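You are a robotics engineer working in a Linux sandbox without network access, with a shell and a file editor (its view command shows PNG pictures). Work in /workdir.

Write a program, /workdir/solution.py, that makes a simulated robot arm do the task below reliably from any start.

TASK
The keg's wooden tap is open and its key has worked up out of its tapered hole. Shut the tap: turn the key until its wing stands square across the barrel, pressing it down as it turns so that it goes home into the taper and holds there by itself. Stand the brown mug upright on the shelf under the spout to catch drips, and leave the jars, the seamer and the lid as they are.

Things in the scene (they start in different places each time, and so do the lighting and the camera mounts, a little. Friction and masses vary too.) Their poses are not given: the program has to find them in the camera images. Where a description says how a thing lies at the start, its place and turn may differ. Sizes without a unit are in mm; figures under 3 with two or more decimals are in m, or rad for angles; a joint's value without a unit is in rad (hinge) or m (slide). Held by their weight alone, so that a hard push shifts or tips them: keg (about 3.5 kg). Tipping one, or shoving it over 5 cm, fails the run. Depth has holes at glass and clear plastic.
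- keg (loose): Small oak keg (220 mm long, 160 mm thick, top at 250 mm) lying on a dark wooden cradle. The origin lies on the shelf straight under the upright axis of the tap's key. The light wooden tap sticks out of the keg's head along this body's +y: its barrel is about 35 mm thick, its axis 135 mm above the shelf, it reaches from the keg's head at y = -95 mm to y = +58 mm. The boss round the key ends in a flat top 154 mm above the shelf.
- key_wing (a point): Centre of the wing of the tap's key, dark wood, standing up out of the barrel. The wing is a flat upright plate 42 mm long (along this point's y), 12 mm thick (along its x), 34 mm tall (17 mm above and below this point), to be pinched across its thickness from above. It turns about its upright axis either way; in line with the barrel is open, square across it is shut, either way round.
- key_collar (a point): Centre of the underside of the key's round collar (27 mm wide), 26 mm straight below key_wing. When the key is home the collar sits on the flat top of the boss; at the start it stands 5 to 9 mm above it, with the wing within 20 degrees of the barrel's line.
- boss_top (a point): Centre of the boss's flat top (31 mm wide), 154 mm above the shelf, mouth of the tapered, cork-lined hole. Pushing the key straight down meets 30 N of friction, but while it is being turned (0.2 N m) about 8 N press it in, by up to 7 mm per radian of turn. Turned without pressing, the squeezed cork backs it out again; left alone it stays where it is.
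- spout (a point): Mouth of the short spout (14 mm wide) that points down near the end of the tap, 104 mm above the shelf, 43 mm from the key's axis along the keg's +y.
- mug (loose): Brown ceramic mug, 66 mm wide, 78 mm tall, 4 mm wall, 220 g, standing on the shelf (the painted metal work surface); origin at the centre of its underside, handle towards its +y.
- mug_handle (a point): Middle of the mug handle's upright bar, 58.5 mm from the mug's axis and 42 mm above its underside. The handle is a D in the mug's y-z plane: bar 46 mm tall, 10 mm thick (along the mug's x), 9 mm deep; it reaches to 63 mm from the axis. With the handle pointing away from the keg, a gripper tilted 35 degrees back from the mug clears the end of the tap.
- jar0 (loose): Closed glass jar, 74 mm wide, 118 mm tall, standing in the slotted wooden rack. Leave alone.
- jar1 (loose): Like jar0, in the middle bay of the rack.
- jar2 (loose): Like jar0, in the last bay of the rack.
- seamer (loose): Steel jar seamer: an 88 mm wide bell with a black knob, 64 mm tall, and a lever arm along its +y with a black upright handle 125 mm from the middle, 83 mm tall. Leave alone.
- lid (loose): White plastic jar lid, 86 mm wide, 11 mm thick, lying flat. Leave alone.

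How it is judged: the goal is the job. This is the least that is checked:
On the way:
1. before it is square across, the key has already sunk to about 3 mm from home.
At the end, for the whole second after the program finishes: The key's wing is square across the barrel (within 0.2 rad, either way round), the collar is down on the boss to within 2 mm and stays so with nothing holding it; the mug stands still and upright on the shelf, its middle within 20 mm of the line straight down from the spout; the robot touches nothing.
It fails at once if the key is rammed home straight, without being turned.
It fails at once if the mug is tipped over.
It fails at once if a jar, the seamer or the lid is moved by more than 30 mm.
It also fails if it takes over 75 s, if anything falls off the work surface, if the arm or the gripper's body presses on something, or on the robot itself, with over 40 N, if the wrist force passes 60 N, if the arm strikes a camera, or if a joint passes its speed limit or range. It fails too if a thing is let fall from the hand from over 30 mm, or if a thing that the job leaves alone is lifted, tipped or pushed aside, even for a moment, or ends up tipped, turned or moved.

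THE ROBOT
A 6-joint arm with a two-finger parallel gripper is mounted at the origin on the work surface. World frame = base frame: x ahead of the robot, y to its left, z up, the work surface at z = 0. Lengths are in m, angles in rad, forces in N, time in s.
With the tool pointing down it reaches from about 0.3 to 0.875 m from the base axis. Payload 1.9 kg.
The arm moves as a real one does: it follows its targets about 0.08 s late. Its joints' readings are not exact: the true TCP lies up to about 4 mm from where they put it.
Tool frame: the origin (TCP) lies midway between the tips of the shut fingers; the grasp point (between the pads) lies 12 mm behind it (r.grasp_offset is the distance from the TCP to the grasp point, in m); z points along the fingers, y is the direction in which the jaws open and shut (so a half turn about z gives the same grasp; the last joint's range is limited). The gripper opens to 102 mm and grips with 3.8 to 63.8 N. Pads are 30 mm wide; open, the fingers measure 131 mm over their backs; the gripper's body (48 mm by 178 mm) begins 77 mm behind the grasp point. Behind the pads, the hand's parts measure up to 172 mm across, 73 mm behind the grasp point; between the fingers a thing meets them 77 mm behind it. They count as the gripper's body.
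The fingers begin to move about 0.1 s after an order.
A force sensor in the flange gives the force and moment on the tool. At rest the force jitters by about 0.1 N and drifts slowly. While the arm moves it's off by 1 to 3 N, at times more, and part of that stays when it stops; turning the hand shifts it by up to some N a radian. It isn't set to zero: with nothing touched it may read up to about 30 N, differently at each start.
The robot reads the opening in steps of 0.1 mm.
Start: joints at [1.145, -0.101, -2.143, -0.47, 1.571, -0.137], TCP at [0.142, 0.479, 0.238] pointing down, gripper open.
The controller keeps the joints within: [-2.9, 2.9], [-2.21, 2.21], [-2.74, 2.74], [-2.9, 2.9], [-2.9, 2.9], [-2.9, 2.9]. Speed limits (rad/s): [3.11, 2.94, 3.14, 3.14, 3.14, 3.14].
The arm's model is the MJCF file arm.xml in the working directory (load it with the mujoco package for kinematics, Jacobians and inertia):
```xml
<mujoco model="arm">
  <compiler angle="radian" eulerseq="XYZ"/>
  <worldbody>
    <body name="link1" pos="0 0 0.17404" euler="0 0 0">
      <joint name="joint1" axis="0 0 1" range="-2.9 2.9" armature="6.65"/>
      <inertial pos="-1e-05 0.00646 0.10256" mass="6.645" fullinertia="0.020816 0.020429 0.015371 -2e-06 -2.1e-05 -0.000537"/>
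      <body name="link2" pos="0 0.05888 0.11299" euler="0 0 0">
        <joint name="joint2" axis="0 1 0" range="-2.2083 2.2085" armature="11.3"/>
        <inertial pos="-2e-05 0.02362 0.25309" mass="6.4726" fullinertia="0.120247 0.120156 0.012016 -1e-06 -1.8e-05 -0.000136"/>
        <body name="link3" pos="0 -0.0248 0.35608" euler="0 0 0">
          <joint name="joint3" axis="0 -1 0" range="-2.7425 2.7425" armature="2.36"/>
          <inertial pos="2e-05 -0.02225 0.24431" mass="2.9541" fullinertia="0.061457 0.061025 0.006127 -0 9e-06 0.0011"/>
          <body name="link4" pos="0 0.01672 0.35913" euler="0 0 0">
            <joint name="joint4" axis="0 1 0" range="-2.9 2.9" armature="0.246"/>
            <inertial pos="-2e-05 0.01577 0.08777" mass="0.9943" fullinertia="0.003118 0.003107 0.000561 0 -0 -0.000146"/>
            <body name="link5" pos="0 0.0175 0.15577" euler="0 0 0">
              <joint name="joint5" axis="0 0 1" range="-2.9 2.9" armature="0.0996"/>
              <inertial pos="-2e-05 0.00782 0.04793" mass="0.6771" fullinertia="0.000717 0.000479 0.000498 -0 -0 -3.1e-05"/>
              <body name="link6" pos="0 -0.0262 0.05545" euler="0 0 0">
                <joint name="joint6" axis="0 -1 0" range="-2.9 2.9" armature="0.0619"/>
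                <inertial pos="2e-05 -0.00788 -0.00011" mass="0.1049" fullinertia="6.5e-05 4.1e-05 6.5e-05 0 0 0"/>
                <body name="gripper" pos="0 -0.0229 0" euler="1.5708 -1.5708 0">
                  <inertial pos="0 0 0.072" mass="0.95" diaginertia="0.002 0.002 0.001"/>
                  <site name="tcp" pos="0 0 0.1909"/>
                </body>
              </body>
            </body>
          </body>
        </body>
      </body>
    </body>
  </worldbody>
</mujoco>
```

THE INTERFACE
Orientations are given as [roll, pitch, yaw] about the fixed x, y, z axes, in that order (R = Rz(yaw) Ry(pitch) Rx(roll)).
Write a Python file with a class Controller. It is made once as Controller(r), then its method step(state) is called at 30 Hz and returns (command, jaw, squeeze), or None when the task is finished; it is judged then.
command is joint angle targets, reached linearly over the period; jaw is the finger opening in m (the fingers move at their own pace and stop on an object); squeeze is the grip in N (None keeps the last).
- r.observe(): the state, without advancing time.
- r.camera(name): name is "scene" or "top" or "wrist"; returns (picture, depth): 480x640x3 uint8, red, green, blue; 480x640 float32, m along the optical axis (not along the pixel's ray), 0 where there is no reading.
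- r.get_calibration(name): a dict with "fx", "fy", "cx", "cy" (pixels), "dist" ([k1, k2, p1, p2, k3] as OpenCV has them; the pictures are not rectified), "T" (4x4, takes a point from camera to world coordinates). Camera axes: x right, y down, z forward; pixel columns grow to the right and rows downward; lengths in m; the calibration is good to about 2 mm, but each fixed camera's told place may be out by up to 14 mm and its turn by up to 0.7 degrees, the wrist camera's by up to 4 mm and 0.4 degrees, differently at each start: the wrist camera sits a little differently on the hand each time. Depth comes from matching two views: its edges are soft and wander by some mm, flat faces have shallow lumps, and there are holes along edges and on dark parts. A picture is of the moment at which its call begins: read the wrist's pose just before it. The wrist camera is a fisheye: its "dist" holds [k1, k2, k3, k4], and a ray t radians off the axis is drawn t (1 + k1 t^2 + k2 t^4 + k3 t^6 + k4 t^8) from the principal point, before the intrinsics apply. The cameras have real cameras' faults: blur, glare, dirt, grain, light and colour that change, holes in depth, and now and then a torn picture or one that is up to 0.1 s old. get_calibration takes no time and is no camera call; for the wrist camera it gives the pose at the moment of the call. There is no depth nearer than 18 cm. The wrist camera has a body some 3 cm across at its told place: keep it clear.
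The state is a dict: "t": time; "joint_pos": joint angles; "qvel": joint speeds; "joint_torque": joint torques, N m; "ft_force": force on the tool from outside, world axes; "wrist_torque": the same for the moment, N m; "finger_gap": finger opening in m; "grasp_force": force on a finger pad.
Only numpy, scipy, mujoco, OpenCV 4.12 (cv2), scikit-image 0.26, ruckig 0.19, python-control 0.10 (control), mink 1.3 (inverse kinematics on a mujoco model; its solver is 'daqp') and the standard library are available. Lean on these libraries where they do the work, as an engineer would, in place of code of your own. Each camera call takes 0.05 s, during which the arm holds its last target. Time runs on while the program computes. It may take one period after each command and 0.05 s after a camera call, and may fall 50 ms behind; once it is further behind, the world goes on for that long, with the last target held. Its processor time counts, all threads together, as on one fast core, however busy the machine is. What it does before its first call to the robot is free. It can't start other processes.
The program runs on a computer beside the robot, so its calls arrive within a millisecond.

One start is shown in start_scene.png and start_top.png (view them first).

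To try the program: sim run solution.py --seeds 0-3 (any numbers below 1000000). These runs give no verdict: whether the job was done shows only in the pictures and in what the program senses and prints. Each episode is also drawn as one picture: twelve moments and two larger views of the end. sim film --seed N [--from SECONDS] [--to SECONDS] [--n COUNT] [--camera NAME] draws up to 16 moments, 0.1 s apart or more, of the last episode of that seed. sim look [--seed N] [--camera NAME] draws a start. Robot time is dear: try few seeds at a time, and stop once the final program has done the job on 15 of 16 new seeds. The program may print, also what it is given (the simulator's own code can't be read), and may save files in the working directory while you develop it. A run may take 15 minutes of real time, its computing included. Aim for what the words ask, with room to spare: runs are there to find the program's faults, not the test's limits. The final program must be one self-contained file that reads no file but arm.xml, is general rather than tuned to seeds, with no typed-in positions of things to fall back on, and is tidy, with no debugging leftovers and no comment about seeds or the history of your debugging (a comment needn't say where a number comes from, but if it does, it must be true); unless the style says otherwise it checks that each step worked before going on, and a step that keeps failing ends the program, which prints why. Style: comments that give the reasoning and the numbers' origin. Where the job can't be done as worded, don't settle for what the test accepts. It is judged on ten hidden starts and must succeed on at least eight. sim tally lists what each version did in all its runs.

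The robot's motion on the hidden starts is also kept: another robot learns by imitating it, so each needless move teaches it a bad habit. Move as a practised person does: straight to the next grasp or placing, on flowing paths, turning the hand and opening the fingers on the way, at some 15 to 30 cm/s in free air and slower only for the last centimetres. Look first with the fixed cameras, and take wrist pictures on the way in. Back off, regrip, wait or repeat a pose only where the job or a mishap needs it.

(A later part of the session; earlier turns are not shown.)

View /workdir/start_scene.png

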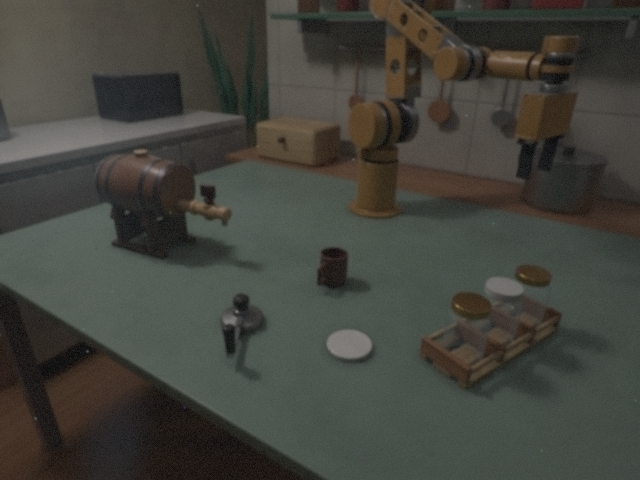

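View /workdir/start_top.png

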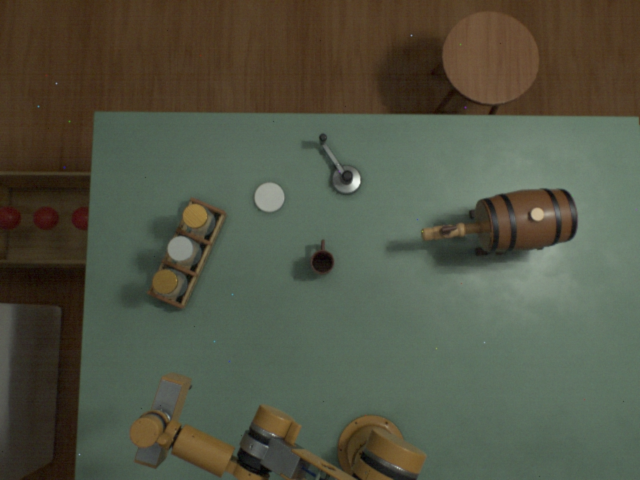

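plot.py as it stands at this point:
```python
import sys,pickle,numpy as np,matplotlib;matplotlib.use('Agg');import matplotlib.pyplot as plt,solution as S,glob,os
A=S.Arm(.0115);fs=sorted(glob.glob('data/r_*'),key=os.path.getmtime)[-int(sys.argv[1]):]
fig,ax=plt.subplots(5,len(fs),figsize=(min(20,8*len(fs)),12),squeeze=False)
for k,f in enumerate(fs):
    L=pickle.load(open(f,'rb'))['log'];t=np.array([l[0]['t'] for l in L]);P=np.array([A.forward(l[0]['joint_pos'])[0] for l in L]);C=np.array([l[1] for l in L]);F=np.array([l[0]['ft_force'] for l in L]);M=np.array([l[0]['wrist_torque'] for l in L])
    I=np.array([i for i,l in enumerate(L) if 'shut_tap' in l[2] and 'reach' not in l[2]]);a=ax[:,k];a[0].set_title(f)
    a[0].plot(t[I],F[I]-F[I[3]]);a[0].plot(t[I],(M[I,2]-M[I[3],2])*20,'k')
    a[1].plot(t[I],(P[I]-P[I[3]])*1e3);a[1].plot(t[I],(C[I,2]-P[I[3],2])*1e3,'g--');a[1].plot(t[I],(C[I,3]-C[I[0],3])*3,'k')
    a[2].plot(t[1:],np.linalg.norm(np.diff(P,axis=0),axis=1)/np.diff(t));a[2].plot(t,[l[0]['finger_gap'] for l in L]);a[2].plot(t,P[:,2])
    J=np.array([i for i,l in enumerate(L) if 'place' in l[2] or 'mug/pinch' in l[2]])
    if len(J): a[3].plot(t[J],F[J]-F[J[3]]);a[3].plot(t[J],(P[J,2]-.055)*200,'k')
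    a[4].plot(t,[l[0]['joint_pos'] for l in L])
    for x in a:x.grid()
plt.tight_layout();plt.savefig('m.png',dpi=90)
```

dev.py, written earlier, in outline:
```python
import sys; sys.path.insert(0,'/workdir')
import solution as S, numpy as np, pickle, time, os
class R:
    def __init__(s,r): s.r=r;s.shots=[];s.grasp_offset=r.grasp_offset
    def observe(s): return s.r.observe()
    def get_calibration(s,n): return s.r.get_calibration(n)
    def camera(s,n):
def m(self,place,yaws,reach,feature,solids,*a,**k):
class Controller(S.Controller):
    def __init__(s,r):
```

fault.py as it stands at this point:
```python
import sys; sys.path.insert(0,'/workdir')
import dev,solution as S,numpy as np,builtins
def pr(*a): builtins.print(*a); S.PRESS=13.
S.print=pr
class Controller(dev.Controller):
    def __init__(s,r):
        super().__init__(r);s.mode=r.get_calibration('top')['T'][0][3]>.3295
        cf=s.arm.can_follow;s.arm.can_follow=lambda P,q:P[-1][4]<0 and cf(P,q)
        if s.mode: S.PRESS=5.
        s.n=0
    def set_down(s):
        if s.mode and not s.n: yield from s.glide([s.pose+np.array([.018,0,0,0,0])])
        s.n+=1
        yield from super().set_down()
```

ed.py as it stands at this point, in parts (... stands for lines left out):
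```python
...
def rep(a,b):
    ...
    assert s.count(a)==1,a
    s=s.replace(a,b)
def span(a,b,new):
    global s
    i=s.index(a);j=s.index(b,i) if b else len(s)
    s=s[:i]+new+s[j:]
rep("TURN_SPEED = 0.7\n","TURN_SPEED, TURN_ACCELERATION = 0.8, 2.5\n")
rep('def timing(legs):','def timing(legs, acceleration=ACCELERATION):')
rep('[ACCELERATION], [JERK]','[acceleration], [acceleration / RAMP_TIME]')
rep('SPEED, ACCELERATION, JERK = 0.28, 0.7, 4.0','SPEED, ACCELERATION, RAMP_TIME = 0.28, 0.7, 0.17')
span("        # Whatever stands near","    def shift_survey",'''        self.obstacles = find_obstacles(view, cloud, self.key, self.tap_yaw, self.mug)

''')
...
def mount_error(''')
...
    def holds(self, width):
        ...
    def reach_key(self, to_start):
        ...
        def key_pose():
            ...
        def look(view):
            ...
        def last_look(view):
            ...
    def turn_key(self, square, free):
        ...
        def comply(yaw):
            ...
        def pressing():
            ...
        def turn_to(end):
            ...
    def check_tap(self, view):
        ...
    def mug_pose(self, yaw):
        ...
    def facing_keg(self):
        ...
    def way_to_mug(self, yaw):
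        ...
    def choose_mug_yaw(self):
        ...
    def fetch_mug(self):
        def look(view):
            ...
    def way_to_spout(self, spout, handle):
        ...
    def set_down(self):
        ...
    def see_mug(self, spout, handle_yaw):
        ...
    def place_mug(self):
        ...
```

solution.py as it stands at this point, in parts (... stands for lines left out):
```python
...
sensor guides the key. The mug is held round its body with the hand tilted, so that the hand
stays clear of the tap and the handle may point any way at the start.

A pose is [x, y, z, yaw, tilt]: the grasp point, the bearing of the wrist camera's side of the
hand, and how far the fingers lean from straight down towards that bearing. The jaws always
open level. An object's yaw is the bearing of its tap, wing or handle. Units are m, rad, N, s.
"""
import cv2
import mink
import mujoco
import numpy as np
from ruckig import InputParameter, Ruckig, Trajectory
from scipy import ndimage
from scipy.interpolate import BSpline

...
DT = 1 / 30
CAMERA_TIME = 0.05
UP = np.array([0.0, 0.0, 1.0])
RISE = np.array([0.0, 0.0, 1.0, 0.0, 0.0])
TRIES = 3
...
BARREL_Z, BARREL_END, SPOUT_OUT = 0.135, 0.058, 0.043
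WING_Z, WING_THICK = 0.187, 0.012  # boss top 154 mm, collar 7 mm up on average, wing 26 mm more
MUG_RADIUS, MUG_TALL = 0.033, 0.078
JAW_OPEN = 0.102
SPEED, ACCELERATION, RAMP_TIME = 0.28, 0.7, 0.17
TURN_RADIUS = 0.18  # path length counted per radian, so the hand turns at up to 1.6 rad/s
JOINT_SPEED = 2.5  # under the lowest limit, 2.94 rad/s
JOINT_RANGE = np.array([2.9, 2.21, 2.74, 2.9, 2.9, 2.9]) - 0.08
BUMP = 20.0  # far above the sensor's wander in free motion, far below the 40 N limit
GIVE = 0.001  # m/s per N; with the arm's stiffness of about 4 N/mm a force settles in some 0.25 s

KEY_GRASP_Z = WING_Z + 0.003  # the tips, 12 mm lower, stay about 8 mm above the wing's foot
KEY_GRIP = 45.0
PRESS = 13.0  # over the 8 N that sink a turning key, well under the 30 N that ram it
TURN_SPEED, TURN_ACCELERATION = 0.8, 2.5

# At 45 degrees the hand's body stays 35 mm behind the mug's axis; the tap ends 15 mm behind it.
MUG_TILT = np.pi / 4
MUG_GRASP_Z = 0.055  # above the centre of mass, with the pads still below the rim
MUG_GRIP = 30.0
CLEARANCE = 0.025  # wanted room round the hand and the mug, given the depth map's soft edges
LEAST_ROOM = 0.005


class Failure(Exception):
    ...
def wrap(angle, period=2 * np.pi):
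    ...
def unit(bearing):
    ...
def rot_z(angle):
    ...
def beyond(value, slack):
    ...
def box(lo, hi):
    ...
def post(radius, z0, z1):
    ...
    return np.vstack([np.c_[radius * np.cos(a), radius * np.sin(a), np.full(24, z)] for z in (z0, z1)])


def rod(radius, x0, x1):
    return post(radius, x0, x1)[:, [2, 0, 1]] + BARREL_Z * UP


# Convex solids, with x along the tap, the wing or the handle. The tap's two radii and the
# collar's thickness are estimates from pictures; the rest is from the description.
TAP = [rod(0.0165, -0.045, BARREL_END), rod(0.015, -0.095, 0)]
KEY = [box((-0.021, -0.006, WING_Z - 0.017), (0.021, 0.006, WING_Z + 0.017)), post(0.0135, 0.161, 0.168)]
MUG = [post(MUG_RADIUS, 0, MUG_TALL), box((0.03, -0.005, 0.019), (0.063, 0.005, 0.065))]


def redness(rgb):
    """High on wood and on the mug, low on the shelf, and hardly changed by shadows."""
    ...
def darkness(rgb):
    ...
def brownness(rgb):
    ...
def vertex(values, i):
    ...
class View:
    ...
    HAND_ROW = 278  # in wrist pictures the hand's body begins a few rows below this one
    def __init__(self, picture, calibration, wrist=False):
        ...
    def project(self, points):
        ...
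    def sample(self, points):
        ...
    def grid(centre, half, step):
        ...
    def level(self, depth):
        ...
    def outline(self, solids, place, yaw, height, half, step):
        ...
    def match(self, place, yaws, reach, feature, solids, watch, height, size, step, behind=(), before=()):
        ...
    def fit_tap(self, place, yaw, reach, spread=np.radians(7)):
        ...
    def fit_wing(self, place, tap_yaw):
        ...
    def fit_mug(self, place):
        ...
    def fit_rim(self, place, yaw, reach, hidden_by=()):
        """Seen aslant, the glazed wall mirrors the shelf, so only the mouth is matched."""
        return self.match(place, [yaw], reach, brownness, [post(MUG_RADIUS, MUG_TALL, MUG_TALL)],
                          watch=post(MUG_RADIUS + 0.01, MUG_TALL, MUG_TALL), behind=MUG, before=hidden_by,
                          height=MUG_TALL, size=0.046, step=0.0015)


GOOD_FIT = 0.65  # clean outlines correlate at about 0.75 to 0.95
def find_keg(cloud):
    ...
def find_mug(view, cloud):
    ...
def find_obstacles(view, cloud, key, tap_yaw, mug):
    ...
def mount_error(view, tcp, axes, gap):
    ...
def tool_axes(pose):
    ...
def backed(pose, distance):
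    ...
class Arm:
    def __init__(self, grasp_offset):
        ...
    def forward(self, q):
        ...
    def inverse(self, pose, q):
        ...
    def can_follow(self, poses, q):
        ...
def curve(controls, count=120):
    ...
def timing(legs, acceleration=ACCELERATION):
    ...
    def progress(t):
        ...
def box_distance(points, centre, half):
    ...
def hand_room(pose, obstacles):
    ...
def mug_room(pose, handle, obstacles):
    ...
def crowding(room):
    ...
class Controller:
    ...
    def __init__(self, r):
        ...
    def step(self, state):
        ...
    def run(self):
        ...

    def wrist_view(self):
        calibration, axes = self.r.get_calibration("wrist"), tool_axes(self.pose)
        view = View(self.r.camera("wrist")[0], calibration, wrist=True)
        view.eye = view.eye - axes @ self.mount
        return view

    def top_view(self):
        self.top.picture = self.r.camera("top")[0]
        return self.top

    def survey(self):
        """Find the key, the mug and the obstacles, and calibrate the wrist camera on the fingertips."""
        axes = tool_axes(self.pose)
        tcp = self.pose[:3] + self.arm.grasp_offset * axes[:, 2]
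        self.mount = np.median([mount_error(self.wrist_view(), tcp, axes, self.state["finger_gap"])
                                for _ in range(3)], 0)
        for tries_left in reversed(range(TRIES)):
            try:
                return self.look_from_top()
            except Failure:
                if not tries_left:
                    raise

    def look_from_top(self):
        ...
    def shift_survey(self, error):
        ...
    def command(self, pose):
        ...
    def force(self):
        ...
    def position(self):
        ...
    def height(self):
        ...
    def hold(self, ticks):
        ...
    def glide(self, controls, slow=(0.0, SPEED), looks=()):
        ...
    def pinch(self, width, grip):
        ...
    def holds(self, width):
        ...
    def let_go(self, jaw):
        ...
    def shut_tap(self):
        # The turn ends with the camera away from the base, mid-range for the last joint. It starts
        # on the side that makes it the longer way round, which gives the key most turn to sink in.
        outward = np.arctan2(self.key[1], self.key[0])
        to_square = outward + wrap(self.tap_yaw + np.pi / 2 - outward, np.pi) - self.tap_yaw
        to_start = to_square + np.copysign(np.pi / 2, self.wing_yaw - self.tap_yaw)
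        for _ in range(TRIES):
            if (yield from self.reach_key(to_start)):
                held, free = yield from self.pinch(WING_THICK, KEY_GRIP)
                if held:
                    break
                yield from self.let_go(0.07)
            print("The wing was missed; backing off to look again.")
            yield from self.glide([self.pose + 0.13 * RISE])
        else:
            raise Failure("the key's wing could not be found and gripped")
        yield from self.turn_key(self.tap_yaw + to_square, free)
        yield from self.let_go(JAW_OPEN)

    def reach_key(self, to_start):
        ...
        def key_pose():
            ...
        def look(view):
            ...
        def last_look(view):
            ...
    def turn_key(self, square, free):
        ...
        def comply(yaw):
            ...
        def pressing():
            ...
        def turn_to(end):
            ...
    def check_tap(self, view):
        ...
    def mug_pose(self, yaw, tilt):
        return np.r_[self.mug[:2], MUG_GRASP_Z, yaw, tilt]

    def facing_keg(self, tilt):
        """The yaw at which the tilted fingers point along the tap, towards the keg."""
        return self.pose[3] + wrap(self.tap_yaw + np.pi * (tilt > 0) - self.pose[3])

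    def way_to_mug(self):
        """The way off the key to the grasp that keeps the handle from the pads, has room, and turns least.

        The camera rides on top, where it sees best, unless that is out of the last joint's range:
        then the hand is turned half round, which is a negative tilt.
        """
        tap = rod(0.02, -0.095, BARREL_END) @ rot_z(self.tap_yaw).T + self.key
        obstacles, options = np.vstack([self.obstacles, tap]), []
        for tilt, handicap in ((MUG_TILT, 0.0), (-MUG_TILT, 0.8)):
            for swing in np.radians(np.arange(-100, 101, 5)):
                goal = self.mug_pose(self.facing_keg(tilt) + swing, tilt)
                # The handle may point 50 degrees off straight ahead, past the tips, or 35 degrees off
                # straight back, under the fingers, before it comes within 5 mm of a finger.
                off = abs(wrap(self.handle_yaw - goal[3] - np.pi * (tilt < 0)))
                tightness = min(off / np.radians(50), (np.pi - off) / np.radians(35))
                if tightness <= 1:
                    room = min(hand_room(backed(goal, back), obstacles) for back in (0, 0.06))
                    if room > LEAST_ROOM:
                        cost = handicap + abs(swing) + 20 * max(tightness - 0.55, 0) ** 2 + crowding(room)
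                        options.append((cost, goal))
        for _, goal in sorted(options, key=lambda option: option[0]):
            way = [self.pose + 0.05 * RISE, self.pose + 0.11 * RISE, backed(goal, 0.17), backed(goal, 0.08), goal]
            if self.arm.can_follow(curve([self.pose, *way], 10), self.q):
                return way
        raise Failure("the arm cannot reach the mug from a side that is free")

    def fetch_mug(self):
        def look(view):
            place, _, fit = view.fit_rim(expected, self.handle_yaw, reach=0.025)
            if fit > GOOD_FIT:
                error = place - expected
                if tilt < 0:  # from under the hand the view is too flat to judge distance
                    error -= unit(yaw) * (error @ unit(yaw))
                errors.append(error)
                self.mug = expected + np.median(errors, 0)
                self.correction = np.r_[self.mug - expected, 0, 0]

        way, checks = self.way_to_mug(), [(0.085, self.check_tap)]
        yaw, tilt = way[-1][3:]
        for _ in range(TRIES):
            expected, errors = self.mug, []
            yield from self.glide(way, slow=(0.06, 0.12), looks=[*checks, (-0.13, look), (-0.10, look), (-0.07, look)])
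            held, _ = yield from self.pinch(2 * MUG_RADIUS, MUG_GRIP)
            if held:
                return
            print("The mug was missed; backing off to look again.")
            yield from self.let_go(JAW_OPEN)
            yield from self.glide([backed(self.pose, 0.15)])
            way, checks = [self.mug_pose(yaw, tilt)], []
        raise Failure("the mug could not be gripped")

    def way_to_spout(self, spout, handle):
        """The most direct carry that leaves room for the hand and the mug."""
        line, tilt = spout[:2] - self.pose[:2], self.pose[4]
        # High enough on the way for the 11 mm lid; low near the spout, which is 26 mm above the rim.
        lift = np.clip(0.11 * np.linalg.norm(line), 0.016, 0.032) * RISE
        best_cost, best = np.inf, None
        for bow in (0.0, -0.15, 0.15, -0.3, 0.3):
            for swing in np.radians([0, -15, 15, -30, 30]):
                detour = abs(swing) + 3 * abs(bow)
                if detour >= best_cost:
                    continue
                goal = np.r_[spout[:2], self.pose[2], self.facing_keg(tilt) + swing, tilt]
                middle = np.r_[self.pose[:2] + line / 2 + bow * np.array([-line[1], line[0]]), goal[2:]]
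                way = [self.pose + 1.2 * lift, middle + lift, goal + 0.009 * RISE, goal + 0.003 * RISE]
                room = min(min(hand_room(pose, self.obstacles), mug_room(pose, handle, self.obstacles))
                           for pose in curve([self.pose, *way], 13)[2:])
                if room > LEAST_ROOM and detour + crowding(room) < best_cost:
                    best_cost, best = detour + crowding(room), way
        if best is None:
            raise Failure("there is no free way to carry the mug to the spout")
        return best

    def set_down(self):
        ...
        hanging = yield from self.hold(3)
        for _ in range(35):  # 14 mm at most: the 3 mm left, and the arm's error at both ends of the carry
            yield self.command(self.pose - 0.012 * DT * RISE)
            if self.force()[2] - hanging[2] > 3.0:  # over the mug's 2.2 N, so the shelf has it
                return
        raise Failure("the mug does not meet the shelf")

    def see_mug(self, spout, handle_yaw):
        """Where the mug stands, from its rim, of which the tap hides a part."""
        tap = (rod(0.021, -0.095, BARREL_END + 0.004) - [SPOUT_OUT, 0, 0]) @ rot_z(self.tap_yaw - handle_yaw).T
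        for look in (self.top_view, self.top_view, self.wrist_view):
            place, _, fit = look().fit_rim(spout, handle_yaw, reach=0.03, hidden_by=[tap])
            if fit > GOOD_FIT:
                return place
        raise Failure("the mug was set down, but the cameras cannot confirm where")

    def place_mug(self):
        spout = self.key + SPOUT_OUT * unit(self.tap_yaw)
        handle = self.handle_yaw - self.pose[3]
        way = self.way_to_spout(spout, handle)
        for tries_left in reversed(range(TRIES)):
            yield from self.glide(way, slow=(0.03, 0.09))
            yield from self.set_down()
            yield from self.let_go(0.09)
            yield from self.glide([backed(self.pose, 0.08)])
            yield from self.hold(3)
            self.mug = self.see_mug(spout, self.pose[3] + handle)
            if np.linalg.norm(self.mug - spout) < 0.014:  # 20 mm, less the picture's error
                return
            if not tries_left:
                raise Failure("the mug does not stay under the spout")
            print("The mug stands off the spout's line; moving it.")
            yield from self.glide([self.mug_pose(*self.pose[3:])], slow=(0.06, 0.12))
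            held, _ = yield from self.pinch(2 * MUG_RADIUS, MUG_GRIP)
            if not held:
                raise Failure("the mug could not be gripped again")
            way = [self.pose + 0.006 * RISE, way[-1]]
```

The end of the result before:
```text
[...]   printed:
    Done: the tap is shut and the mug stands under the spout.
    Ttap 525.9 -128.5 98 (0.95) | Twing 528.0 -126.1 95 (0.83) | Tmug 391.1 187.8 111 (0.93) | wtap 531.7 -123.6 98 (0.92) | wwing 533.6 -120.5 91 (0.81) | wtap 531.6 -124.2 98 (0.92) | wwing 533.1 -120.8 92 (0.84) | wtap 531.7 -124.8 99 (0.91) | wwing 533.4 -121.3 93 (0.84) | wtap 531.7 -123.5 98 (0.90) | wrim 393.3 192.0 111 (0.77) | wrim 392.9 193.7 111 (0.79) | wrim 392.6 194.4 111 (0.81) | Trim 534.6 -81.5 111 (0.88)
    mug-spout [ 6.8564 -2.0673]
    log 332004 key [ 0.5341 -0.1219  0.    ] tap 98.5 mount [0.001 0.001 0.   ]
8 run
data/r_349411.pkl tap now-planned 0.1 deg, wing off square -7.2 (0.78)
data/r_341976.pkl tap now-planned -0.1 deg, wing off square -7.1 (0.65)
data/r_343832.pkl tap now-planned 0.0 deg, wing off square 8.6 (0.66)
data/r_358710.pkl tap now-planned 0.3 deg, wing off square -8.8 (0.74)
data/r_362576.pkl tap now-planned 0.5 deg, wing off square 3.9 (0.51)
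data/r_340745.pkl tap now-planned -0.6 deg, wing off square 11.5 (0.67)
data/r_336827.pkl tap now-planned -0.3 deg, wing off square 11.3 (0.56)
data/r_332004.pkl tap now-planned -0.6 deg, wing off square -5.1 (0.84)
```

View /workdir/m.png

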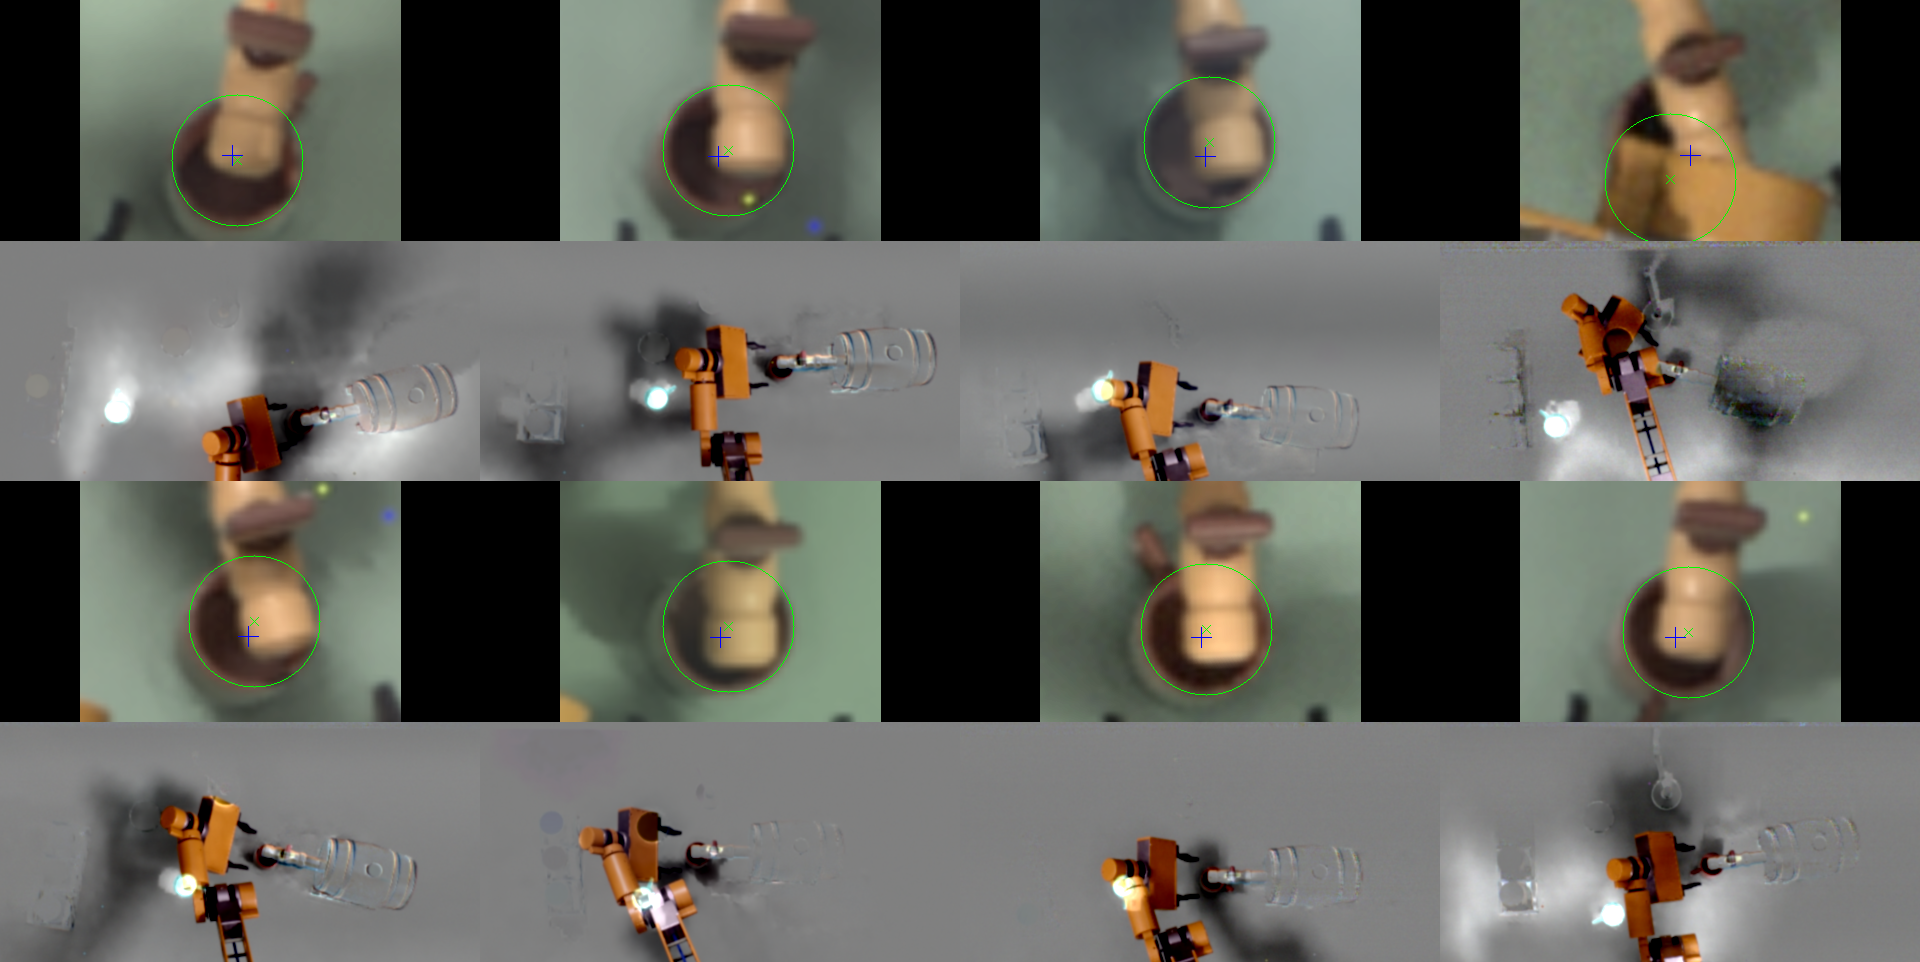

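```bash
cd /workdir; ls pics | grep _100; python plot.py 8; cp pics/film_*_100.png f.png
```

View /workdir/f.png

View /workdir/m.png

```text
film_28_100.png
```

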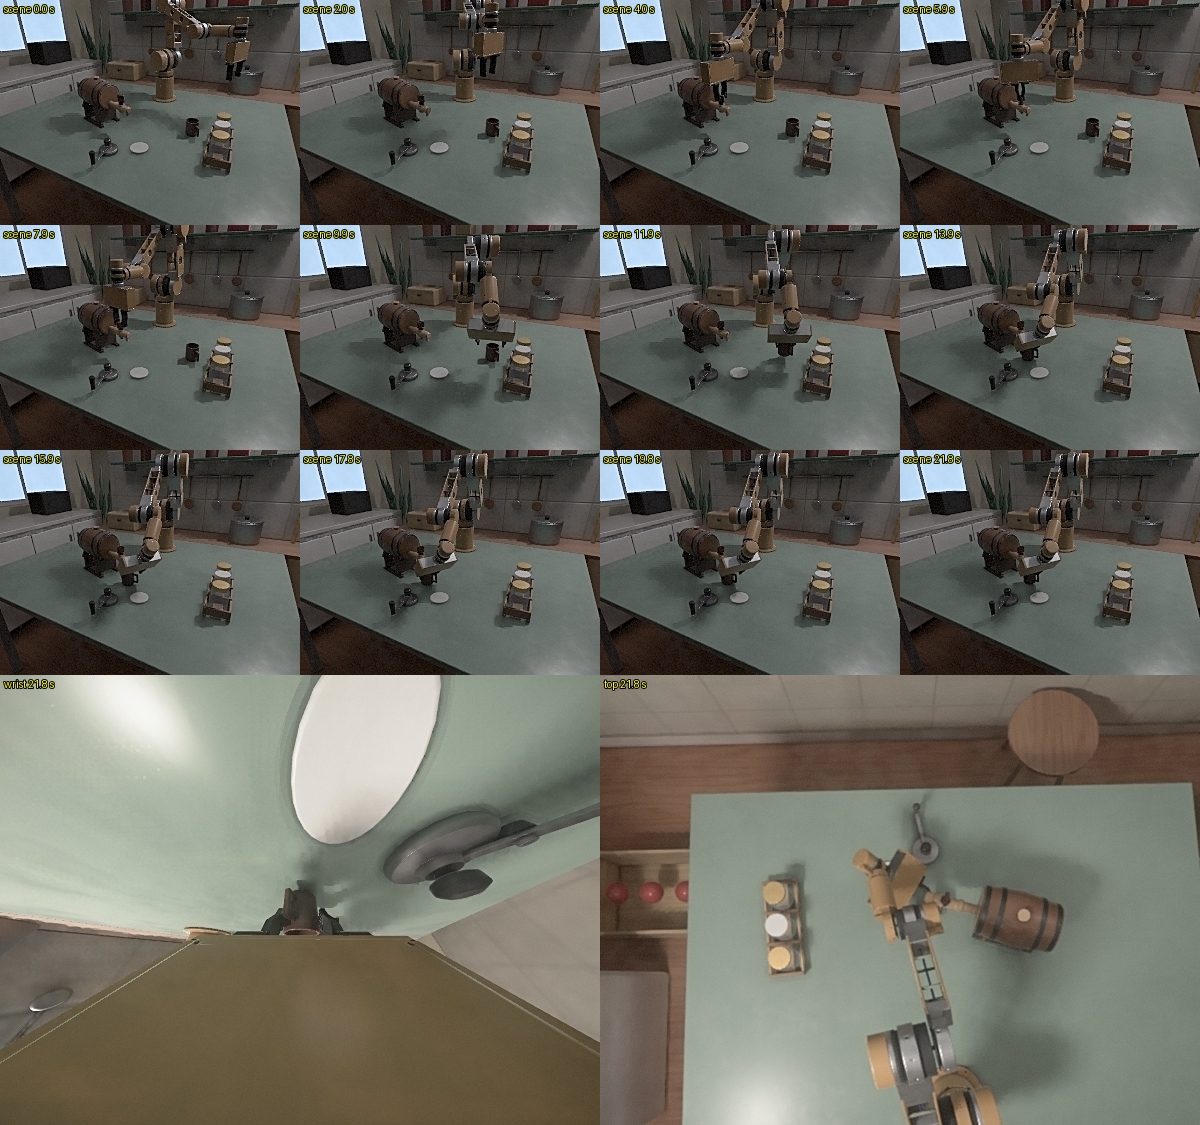

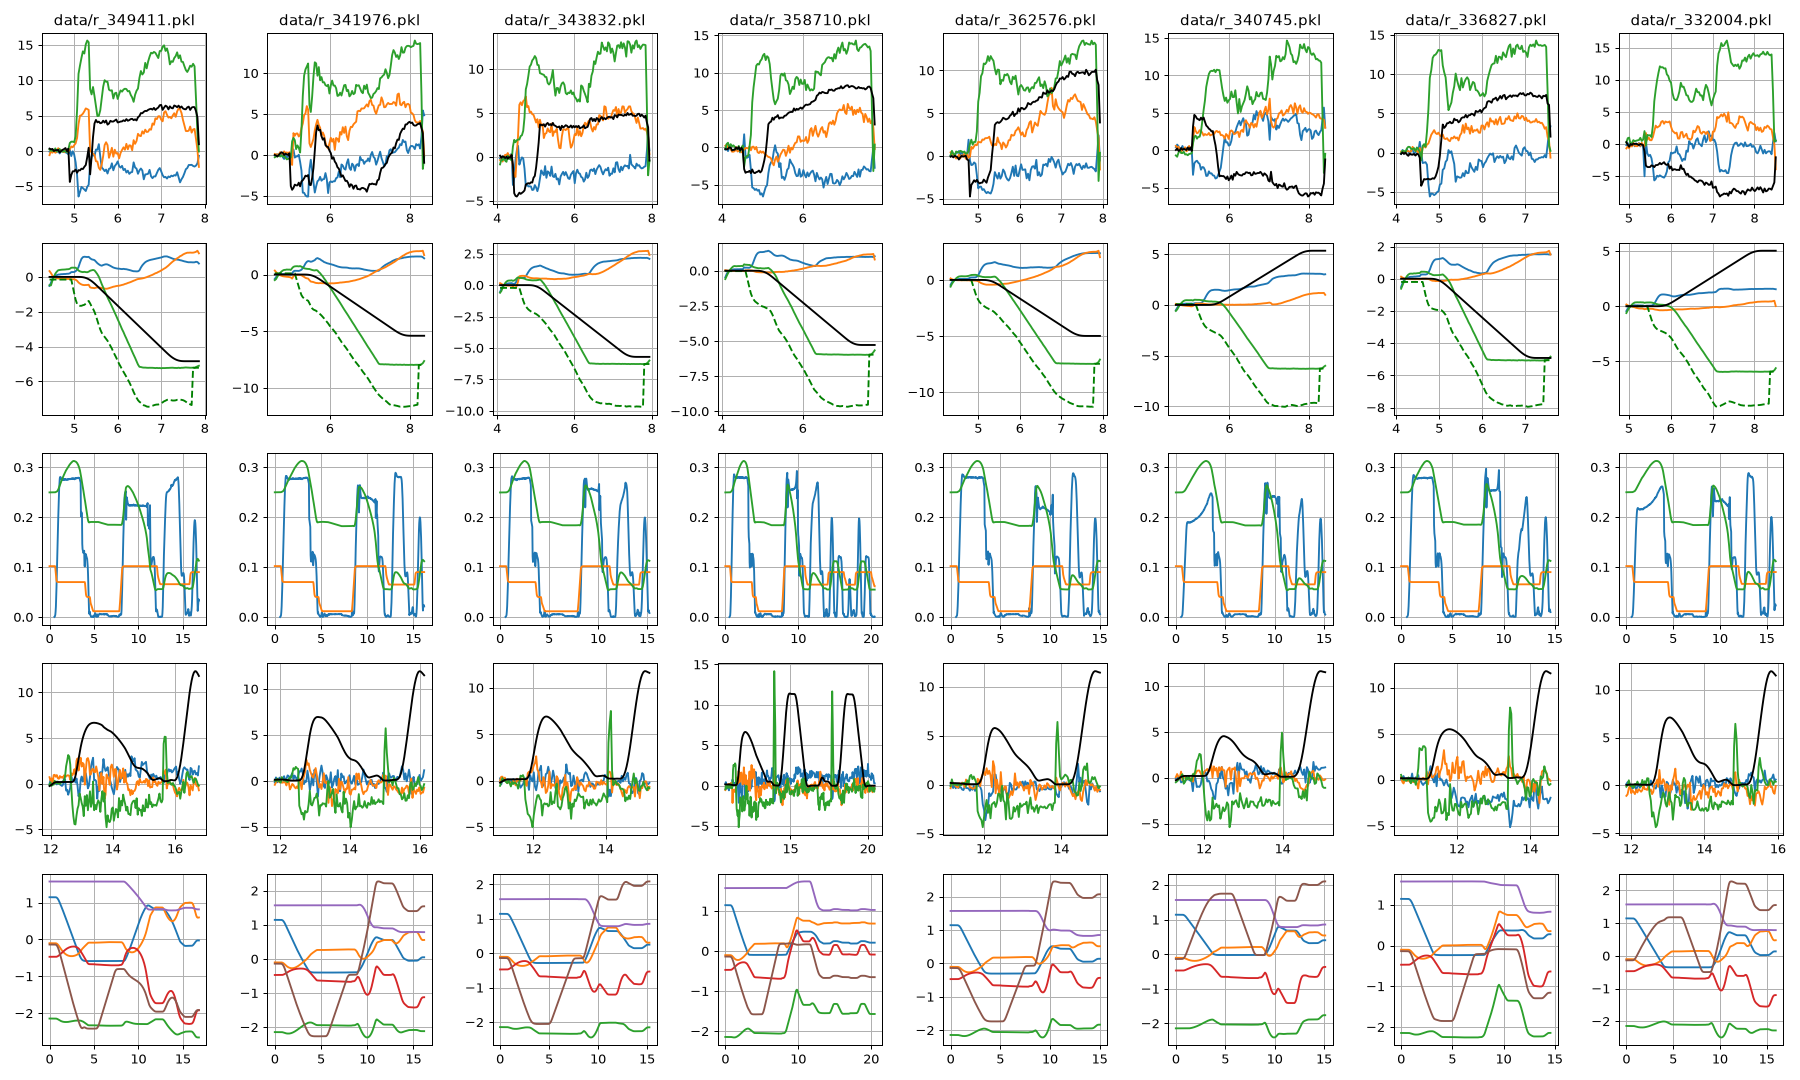

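```bash
cd /workdir; cat > t5.py <<'E'
import pickle,numpy as np,solution as S,glob
from solution import *
np.set_printoptions(precision=1,suppress=True,linewidth=220)
A=Arm(.0115);R={}
def add(k,v): R.setdefault(k,[]).append(np.array(v)*1e3)
for f in sorted(glob.glob('data/r_*')):
    D=pickle.load(open(f,'rb'));T=[s for s in D['shots'] if s[0]=='top'];W=[s for s in D['shots'] if s[0]=='wrist'][3:]
    if len(T)<4: continue
    v=View(np.median([t[3] for t in T[:3]],0).astype('u1'),T[0][2]);cl=v.level(np.median([t[4] for t in T[:3]],0))
    def wv(s):
        w=View(s[3],s[2],True);w.eye=w.eye-A.forward(s[1]['joint_pos'])[1]@D['mount'];return w
    k,y,_=v.fit_tap(*find_keg(cl),.015);m,h,_=v.fit_mug(find_mug(v,cl));Rk=rot_z(y)
    add('top wing-tap',((v.fit_wing(k,y)[0]-k)@Rk)[:2])
    w=wv(W[2]);kw=w.fit_tap(k,y,.03)[0];add('wrist wing-tap',((w.fit_wing(kw,y)[0]-kw)@Rk)[:2])
    add('touch-wtap',((D['key']-kw)@Rk)[:2]);add('after-wtap',((wv(W[3]).fit_tap(k,y,.03)[0]-kw)@Rk)[:2])
    e=kw-k;ax=A.forward(W[6][1]['joint_pos'])[1];hd=np.arctan2(-ax[1,2],-ax[0,2]);upper=ax[2,0]>0
    for r in(.033,.031,.029):
        def rim(vw,p,h,hid=()): return vw.match(p,[h],.025,brownness,[post(r,.078,.078)],watch=post(.043,.078,.078),behind=MUG,before=hid,height=.078,size=.046,step=.0015)
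        o=rim(wv(W[6]),m+e,h)
        if upper: add('wrim-survey %.3f'%r,[*((o[0]-m-e)@rot_z(hd))[:2],o[2]/10])
        if '358710' in f: continue
        v.picture=T[-1][3];sp=k+.043*unit(y);P=[l[1] for l in D['log'] if 'fetch_mug/pinch' in l[2]][-1];h2=h+D['log'][-1][1][3]-P[3]
        o=rim(v,sp,h2,[(rod(.021,-.095,.062)-[.043,0,0])@rot_z(y-h2).T]);add('Trim-spout %.3f'%r,[*((o[0]-sp)@Rk)[:2],o[2]/10])
for k,x in R.items(): print(k,len(x),'mean',np.mean(x,0),'sd',np.std(x,0),'min',np.min(x,0))
E
python t5.py
```

```text
top wing-tap 14 mean [ 1.7 -0.2] sd [2.1 2. ] min [-2.2 -2.4]
wrist wing-tap 14 mean [ 2.1 -0.5] sd [2.1 2.6] min [-0.7 -3.1]
touch-wtap 14 mean [ 1.9 -1. ] sd [1.  1.3] min [-0.  -2.8]
after-wtap 14 mean [ 0.6 -1.1] sd [0.8 2. ] min [-0.5 -4.6]
wrim-survey 0.033 9 mean [ 5.5  2.  79.7] sd [2.3 2.  5.6] min [ 1.8 -0.9 69.2]
Trim-spout 0.033 13 mean [-3.7 -3.4 89.5] sd [3.2 1.3 2.5] min [-7.9 -6.  86.6]
wrim-survey 0.031 9 mean [ 4.7  2.1 85.8] sd [2.5 2.  5.7] min [ 0.5 -0.9 75. ]
Trim-spout 0.031 13 mean [-3.  -3.3 94.1] sd [3.1 1.5 2. ] min [-7.  -5.9 91.1]
wrim-survey 0.029 9 mean [ 3.8  2.2 91.1] sd [2.7 2.  5.7] min [-0.5 -0.3 80.6]
Trim-spout 0.029 13 mean [-2.2 -2.8 95.5] sd [3.1 1.6 1.7] min [-6.3 -5.5 92.2]
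```

```bash
cd /workdir; cat > ed5.py <<'E'
exec(open('ed.py').read().split('rep("TURN_SPEED')[0])
rep("The tap's two radii and the\n# collar's thickness are estimates from pictures; the rest is from the description.","The tap's two radii, the 2 mm by\n# which its end looks short and the collar's thickness are from pictures; the rest is from the description.")
rep("rod(0.0165, -0.045, BARREL_END)","rod(0.0165, -0.045, BARREL_END - 0.002)")
rep('''so only the mouth is matched."""
        return self.match(place, [yaw], reach, brownness, [post(MUG_RADIUS, MUG_TALL, MUG_TALL)],''','''so only the dark mouth inside it is matched."""
        return self.match(place, [yaw], reach, brownness, [post(MUG_RADIUS - 0.004, MUG_TALL, MUG_TALL)],''')
span("    def top_view","    def survey",'''    def top_view(self, mug):
        """A new top picture, or None if the arm hides the mug."""
        self.top.picture, depth = self.r.camera("top")
        rim = post(MUG_RADIUS + 0.01, MUG_TALL, MUG_TALL) + mug
        u, v = self.top.project(rim).round().astype(int).clip(0, [639, 479]).T
        nearer = (rim - self.top.eye) @ self.top.R[:, 2] - depth[v, u]
        hidden = (depth[v, u] > 0) & (nearer > 0.15)  # the key's top is only 120 mm above the rim
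        return None if hidden.any() else self.top

    def sight_mug(self, view, expected, handle_yaw, hidden_by=()):
        """The mug's offset from where it is expected, or None if the picture does not show it well."""
        place, _, fit = view.fit_rim(expected, handle_yaw, reach=0.028, hidden_by=hidden_by)
        if fit < GOOD_FIT:
            return None
        offset, ray = place - expected, place + MUG_TALL * UP - view.eye
        if np.hypot(*ray[:2]) > -ray[2]:  # a view flatter than 45 degrees judges distance badly
            away = unit(np.arctan2(ray[1], ray[0]))
            offset -= away * (offset @ away)
        return offset

''')
span('''            place, _, fit = view.fit_rim(expected, self.handle_yaw, reach=0.025)''',"                self.mug = expected +",'''            error = self.sight_mug(view, expected, self.handle_yaw)
            if error is not None:
                errors.append(error)
''')
span("    def see_mug","    def place_mug",'''    def miss_of_mug(self, spout, handle_yaw):
        """How far the mug stands from the spout's line, by the part of its mouth that the tap leaves in view."""
        tap = (rod(0.021, -0.095, BARREL_END + 0.004) - [SPOUT_OUT, 0, 0]) @ rot_z(self.tap_yaw - handle_yaw).T
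        for attempt in range(TRIES):
            view = (self.top_view(spout) if attempt == 0 else None) or self.wrist_view()
            miss = self.sight_mug(view, spout, handle_yaw, hidden_by=[tap])
            if miss is not None:
                return miss
        raise Failure("the mug was set down, but the cameras cannot confirm where")

''')
rep("self.mug = self.see_mug(spout, self.pose[3] + handle)","self.mug = spout + self.miss_of_mug(spout, self.pose[3] + handle)")
rep('''            if not held:
                raise Failure("the mug could not be gripped again")''','''            if not held:
                yield from self.let_go(0.09)
                yield from self.glide([backed(self.pose, 0.08)])
                raise Failure("the mug could not be gripped again")''')
span("        # The turn ends with the camera away","        for _ in range(TRIES):\n            if (yield from self.reach_key",'''        # Turning the longer way round gives the key most turn to sink in. The turn ends with the camera
        # away from the base, mid-range for the last joint, unless it would then start too near that joint's stop.
        outward = np.arctan2(self.key[1], self.key[0])
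        side = np.copysign(1, self.wing_yaw - self.tap_yaw)
        to_square = outward + wrap(self.tap_yaw + np.pi / 2 - outward, np.pi) - self.tap_yaw
        if abs(self.wing_yaw + to_square + side * np.pi / 2 - outward) > 2.5:
            to_square -= side * np.pi
        to_start = to_square + side * np.pi / 2
''')
rep('''        return self.pose[3] + wrap(self.tap_yaw + np.pi * (tilt > 0) - self.pose[3])
''','''        outward = np.arctan2(self.key[1], self.key[0])
        return outward + wrap(self.tap_yaw + np.pi * (tilt > 0) - outward)

    def tap_points(self):
        rings = [rod(0.0175, x, x) for x in np.linspace(-0.095, BARREL_END, 6)]
        return np.vstack(rings) @ rot_z(self.tap_yaw).T + self.key
''')
rep('''        tap = rod(0.02, -0.095, BARREL_END) @ rot_z(self.tap_yaw).T + self.key
        obstacles, options = np.vstack([self.obstacles, tap]), []''','''        obstacles, options = np.vstack([self.obstacles, self.tap_points()]), []''')
span("        best_cost, best = np.inf, None","        if best is None",'''        tap, best_cost, best = self.tap_points(), np.inf, None
        # The choices: a bow in the path, a swing off the tap's line, and turning the hand early or later.
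        choices = itertools.product((0.0, -0.15, 0.15, -0.3, 0.3), np.radians([0, -15, 15, -30, 30]), (0.0, 0.6))
        for detour, bow, swing, late in sorted((3 * abs(b) + abs(s) + 0.2 * l, b, s, l) for b, s, l in choices):
            if detour >= best_cost:
                break
            goal = np.r_[spout[:2], self.pose[2], self.facing_keg(tilt) + swing, tilt]
            middle = goal + late * (self.pose - goal)
            middle[:2] = self.pose[:2] + line / 2 + bow * np.array([-line[1], line[0]])
            way = [self.pose + 1.2 * lift, middle + lift, goal + 0.009 * RISE, goal + 0.003 * RISE]
            poses = curve([self.pose, *way], 13)[1:]
            room = min(min(hand_room(p, self.obstacles), mug_room(p, handle, self.obstacles)) for p in poses)
            tap_room = min(hand_room(p, tap) for p in poses[5:])
            # The tap has been touched, so its place is known better and it needs 8 mm less room.
            cost = detour + crowding(min(room + slack, CLEARANCE)) + crowding(tap_room + 0.008)
            if min(room, tap_room) > LEAST_ROOM and cost < best_cost:
                best_cost, best = cost, way
''')
rep("crowding(min(room + slack, CLEARANCE))","crowding(room + slack)")
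rep("        tap, best_cost, best =","        slack = max(CLEARANCE - hand_room(self.pose, self.obstacles), 0)  # no path can undo a tight start\n        tap, best_cost, best =")
rep("import cv2\n","import itertools\n\nimport cv2\n")
open('solution.py','w').write(s)
E
python ed5.py
cat > off2.py <<'E'
# plan on the recorded scenes' real obstacle clouds, for every handle direction
import pickle,glob,time,numpy as np
from solution import *
q0=np.array([1.145,-0.101,-2.143,-0.47,1.571,-0.137])
for f in sorted(glob.glob('data/r_*')):
    D=pickle.load(open(f,'rb'));T=[s for s in D['shots'] if s[0]=='top']
    class R:
        grasp_offset=.0115;i=-1
        def observe(s): return dict(joint_pos=q0)
        def camera(s,n): s.i+=1;return T[min(s.i,len(T)-1)][3:]
        def get_calibration(s,n): return T[0][2]
    c=Controller(R());c.look_from_top();c.shift_survey(D['key']-c.key);vis=c.top_view(c.key+.043*unit(c.tap_yaw)) is not None
    l=[l for l in D['log'] if 'let_go' in l[2]][0];fails=[];rooms=[];cpu=0;sw=[];rng=9
    for h in range(0,360,10):
        c.pose,c.q,c.handle_yaw=l[1].copy(),l[0]['joint_pos'].copy(),np.radians(h)
        try:
            for st in 0,1:
                t=time.process_time();way=c.way_to_spout(c.key+.043*unit(c.tap_yaw),c.handle_yaw-c.pose[3]) if st else c.way_to_mug();cpu=max(cpu,time.process_time()-t)
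                P=curve([c.pose,*way],40)
                for p in P: c.q=c.arm.inverse(p,c.q);rng=min(rng,(JOINT_RANGE+.08-abs(c.q)).min())
                rooms.append(min(hand_room(p,c.obstacles) for p in P));c.pose=P[-1]
            sw.append(abs(c.pose[3]-c.facing_keg(c.pose[4]))>.01)
        except Failure as e: fails.append((h,st))
    print(f[7:13],c.mug[:2].round(2),'top sees',vis,'room min %.0f p10 %.0f'%(min(rooms)*1e3,np.percentile(rooms,10)*1e3),'swung',sum(sw),'cpu %.2f range %.2f'%(cpu,rng),fails)
E
python off2.py; python off.py | tail -22
```

```text
321920 [0.44 0.32] top sees True room min 22 p10 24 swung 0 cpu 0.03 range 0.15 []
327135 [0.59 0.23] top sees True room min 64 p10 64 swung 0 cpu 0.09 range 0.11 [(180, 0)]
329832 [0.46 0.24] top sees True room min 34 p10 34 swung 0 cpu 0.05 range 0.09 []
332004 [0.4  0.19] top sees True room min 82 p10 83 swung 0 cpu 0.05 range 0.08 []
336827 [0.49 0.24] top sees True room min 68 p10 69 swung 0 cpu 0.03 range 0.09 []
340745 [0.45 0.24] top sees True room min 42 p10 42 swung 0 cpu 0.03 range 0.08 []
341242 [0.39 0.22] top sees True room min 37 p10 38 swung 0 cpu 0.05 range 0.10 []
341976 [0.49 0.21] top sees True room min 98 p10 101 swung 0 cpu 0.03 range 0.12 []
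343832 [0.53 0.27] top sees True room min 51 p10 52 swung 0 cpu 0.04 range 0.12 []
345578 [0.54 0.17] top sees False room min 60 p10 60 swung 0 cpu 0.04 range 0.10 []
349411 [0.45 0.34] top sees True room min 29 p10 32 swung 0 cpu 0.05 range 0.09 []
357676 [0.42 0.26] top sees True room min 32 p10 52 swung 0 cpu 0.03 range 0.11 []
358710 [0.44 0.35] top sees False room min 6 p10 23 swung 0 cpu 0.02 range 0.69 [(50, 0), (60, 0), (70, 0), (80, 0), (90, 0), (100, 0), (250, 0), (260, 0), (270, 0), (280, 0), (290, 0)]
362576 [0.48 0.16] top sees True room min 102 p10 102 swung 0 cpu 0.05 range 0.11 []
364871 [0.47 0.17] top sees True room min 156 p10 164 swung 0 cpu 0.05 range 0.08 []
fail [0.561 0.316 0.   ] [188.399 109.551]
[ 0.496 -0.031  0.   ] [0.406 0.186 0.   ] [ 92. 349. 142. -45.] [3.3324003974091183] {'rangetokey': 0.49, 'rangeturn': 0.48, 'rangetomug': 0.12, 'rangecarry': 0.22}
[ 0.491 -0.125  0.   ] [0.37  0.186 0.   ] [108. 354. 138. -45.] [3.0694663387186294] {'rangetokey': 0.52, 'rangeturn': 0.51, 'rangetomug': 0.09, 'rangecarry': 0.12}
1 0.14023372287145242
l4rtokey [0.188 0.195 0.205 0.248]
l4z [0.131 0.135 0.16  0.229]
rangetokey [0.27  0.294 0.342 0.553]
tokey [0.029 0.029 0.029 0.029]
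l4rturn [0.202 0.212 0.232 0.326]
rangeturn [0.255 0.282 0.333 0.588]
turn [0.017 0.017 0.017 0.017]
tilt [-0.785 -0.785 -0.785  0.785]
-cpu [-0.064 -0.043 -0.028 -0.009]
l4rtomug [0.15  0.16  0.19  0.256]
rangetomug [0.076 0.085 0.118 0.322]
tomug [0.013 0.018 0.018 0.018]
handle [0.004 0.01  0.014 0.017]
l4rcarry [0.159 0.178 0.227 0.317]
rangecarry [0.091 0.104 0.163 0.404]
spout [0.012 0.012 0.012 0.013]
carry [0.019 0.02  0.02  0.02 ]
-v [-3.408 -2.67  -1.984 -1.597]
```

```bash
cd /workdir; cat > ed6.py <<'E'
exec(open('ed.py').read().split('rep("TURN_SPEED')[0])
span("# At 45 degrees the hand's body","MUG_GRASP_Z",'''# Tilts for holding the mug, each with a handicap in radians of turning. The tap ends 15 mm behind the
# mug's axis; the hand's body stays 35 mm behind it at 45 degrees and 22 mm at 35, which needs less room
# by the jars. A negative tilt is the hand turned half round, with the camera beneath, where it sees worse.
MUG_TILTS = ((np.radians(45), 0.0), (np.radians(-45), 0.8), (np.radians(35), 1.5), (np.radians(-35), 2.3))
''')
rep('''has room, and turns least.

        The camera rides on top, where it sees best, unless that is out of the last joint's range:
        then the hand is turned half round, which is a negative tilt.
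        """''','''has room, and turns least."""''')
rep("((MUG_TILT, 0.0), (-MUG_TILT, 0.8))","MUG_TILTS")
rep('''        way = self.way_to_spout(spout, handle)
''','''        # A steep hand stops up to 6 mm short of the spout, to keep 13 mm between its body and the tap's end.
        body_behind = 0.073 * np.sin(abs(self.pose[4])) - 0.024 * np.cos(self.pose[4])
        short = max(BARREL_END - SPOUT_OUT + 0.013 - body_behind, 0)
        way = self.way_to_spout(spout + short * unit(self.tap_yaw), handle)
''')
open('solution.py','w').write(s)
E
python ed6.py; sed -i 's/c.way_to_spout(c.key+.043\*unit/c.way_to_spout(c.key+(.043+.0058*(abs(c.pose[4])<.7))*unit/; s/sw.append(.*/sw.append(abs(c.pose[4])<.7)/; s/swung/steep/' off2.py; python off2.py; awk 'length>120' solution.py
cat > fault.py <<'E'
import sys; sys.path.insert(0,'/workdir')
import dev,solution as S,numpy as np
class Controller(dev.Controller):
    def __init__(s,r):
        super().__init__(r)
        if r.get_calibration('top')['T'][0][3]<.35:
            S.MUG_TILTS=S.MUG_TILTS[2:3];s.top_view=lambda m:None
E
sim run fault.py --seeds 100-101 | cut -c1-600
```

```text
321920 [0.44 0.32] top sees True room min 22 p10 24 steep 0 cpu 0.05 range 0.15 []
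327135 [0.59 0.23] top sees True room min 64 p10 64 steep 4 cpu 0.08 range 0.11 []
329832 [0.46 0.24] top sees True room min 34 p10 34 steep 0 cpu 0.04 range 0.09 []
332004 [0.4  0.19] top sees True room min 82 p10 83 steep 0 cpu 0.05 range 0.08 []
336827 [0.49 0.24] top sees True room min 68 p10 69 steep 0 cpu 0.05 range 0.09 []
340745 [0.45 0.24] top sees True room min 42 p10 42 steep 0 cpu 0.05 range 0.08 []
341242 [0.39 0.22] top sees True room min 37 p10 38 steep 0 cpu 0.04 range 0.10 []
341976 [0.49 0.21] top sees True room min 98 p10 101 steep 0 cpu 0.04 range 0.12 []
343832 [0.53 0.27] top sees True room min 51 p10 52 steep 0 cpu 0.05 range 0.12 []
345578 [0.54 0.17] top sees False room min 60 p10 60 steep 0 cpu 0.05 range 0.10 []
349411 [0.45 0.34] top sees True room min 29 p10 32 steep 0 cpu 0.05 range 0.09 []
357676 [0.42 0.26] top sees True room min 32 p10 52 steep 0 cpu 0.05 range 0.11 []
358710 [0.44 0.35] top sees False room min 15 p10 22 steep 18 cpu 0.08 range 0.26 []
362576 [0.48 0.16] top sees True room min 102 p10 102 steep 0 cpu 0.04 range 0.11 []
364871 [0.47 0.17] top sees True room min 156 p10 164 steep 0 cpu 0.04 range 0.08 []
seed 100: ran (16.72 s, 0.29 s of it while the program computed)
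  peaks (forces smoothed over 0.04 s; joint_speed as a share of its limit): {'wrist_N': 14.94, 'joint_speed': 0.46}
  printed:
    Done: the tap is shut and the mug stands under the spout.
    Ttap 565.1 2.6 74 (0.94) | Twing 566.1 1.7 79 (0.87) | Tmug 436.8 332.7 48 (0.87) | wtap 562.6 14.4 74 (0.87) | wwing 564.7 16.4 86 (0.75) | wtap 562.8 14.6 74 (0.90) | wwing 564.9 14.8 87 (0.85) | wtap 563.2 16.2 74 (0.90) | wwing 565.2 15.4 84 (0.86) | wtap 563.0 17.8 74 (0.90) | wrim 437.2 351.9 48 (0.90) | wrim 437.3 350.7 48 (0.88) | wrim 436.6 349.4 48 (0.87) | Trim 581.3 56.4 48 (0.95)
    mug-spout [ 4.2713 -0.6472]
    log 358710 key [0.5652 0.0157 0.    ] tap 74.0 mount [-0.002  -0.0001  0.    ]
seed 101: ran (17.32 s, 0.16 s of it while the program computed)
  peaks (forces smoothed over 0.04 s; joint_speed as a share of its limit): {'wrist_N': 13.96, 'joint_speed': 0.53}
  printed:
    Done: the tap is shut and the mug stands under the spout.
    Ttap 568.9 -166.0 94 (0.95) | Twing 571.1 -164.7 107 (0.59) | Tmug 482.8 211.6 302 (0.94) | wtap 573.8 -166.2 93 (0.90) | wwing 576.5 -162.7 120 (0.61) | wtap 573.6 -165.4 94 (0.88) | wwing 573.7 -161.7 121 (0.45) | wtap 573.2 -165.0 94 (0.90) | wwing 574.5 -162.7 121 (0.58) | wtap 575.7 -164.3 93 (0.90) | wrim 483.4 211.0 302 (0.89) | wrim 483.6 211.3 302 (0.89) | wrim 483.8 211.2 302 (0.91) | wrim 573.9 -122.7 302 (0.96)
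    mug-spout [ 1.7445 -1.2885]
    log 341976 key [ 0.5752 -0.1643  0.    ] tap 94.0 mount [-0.0015  0.0006  0.    ]
seed 100 drawn, picture: /workdir/pics/film_30_100.png
seed 101 drawn, picture: /workdir/pics/film_30_101.png
2 run
```

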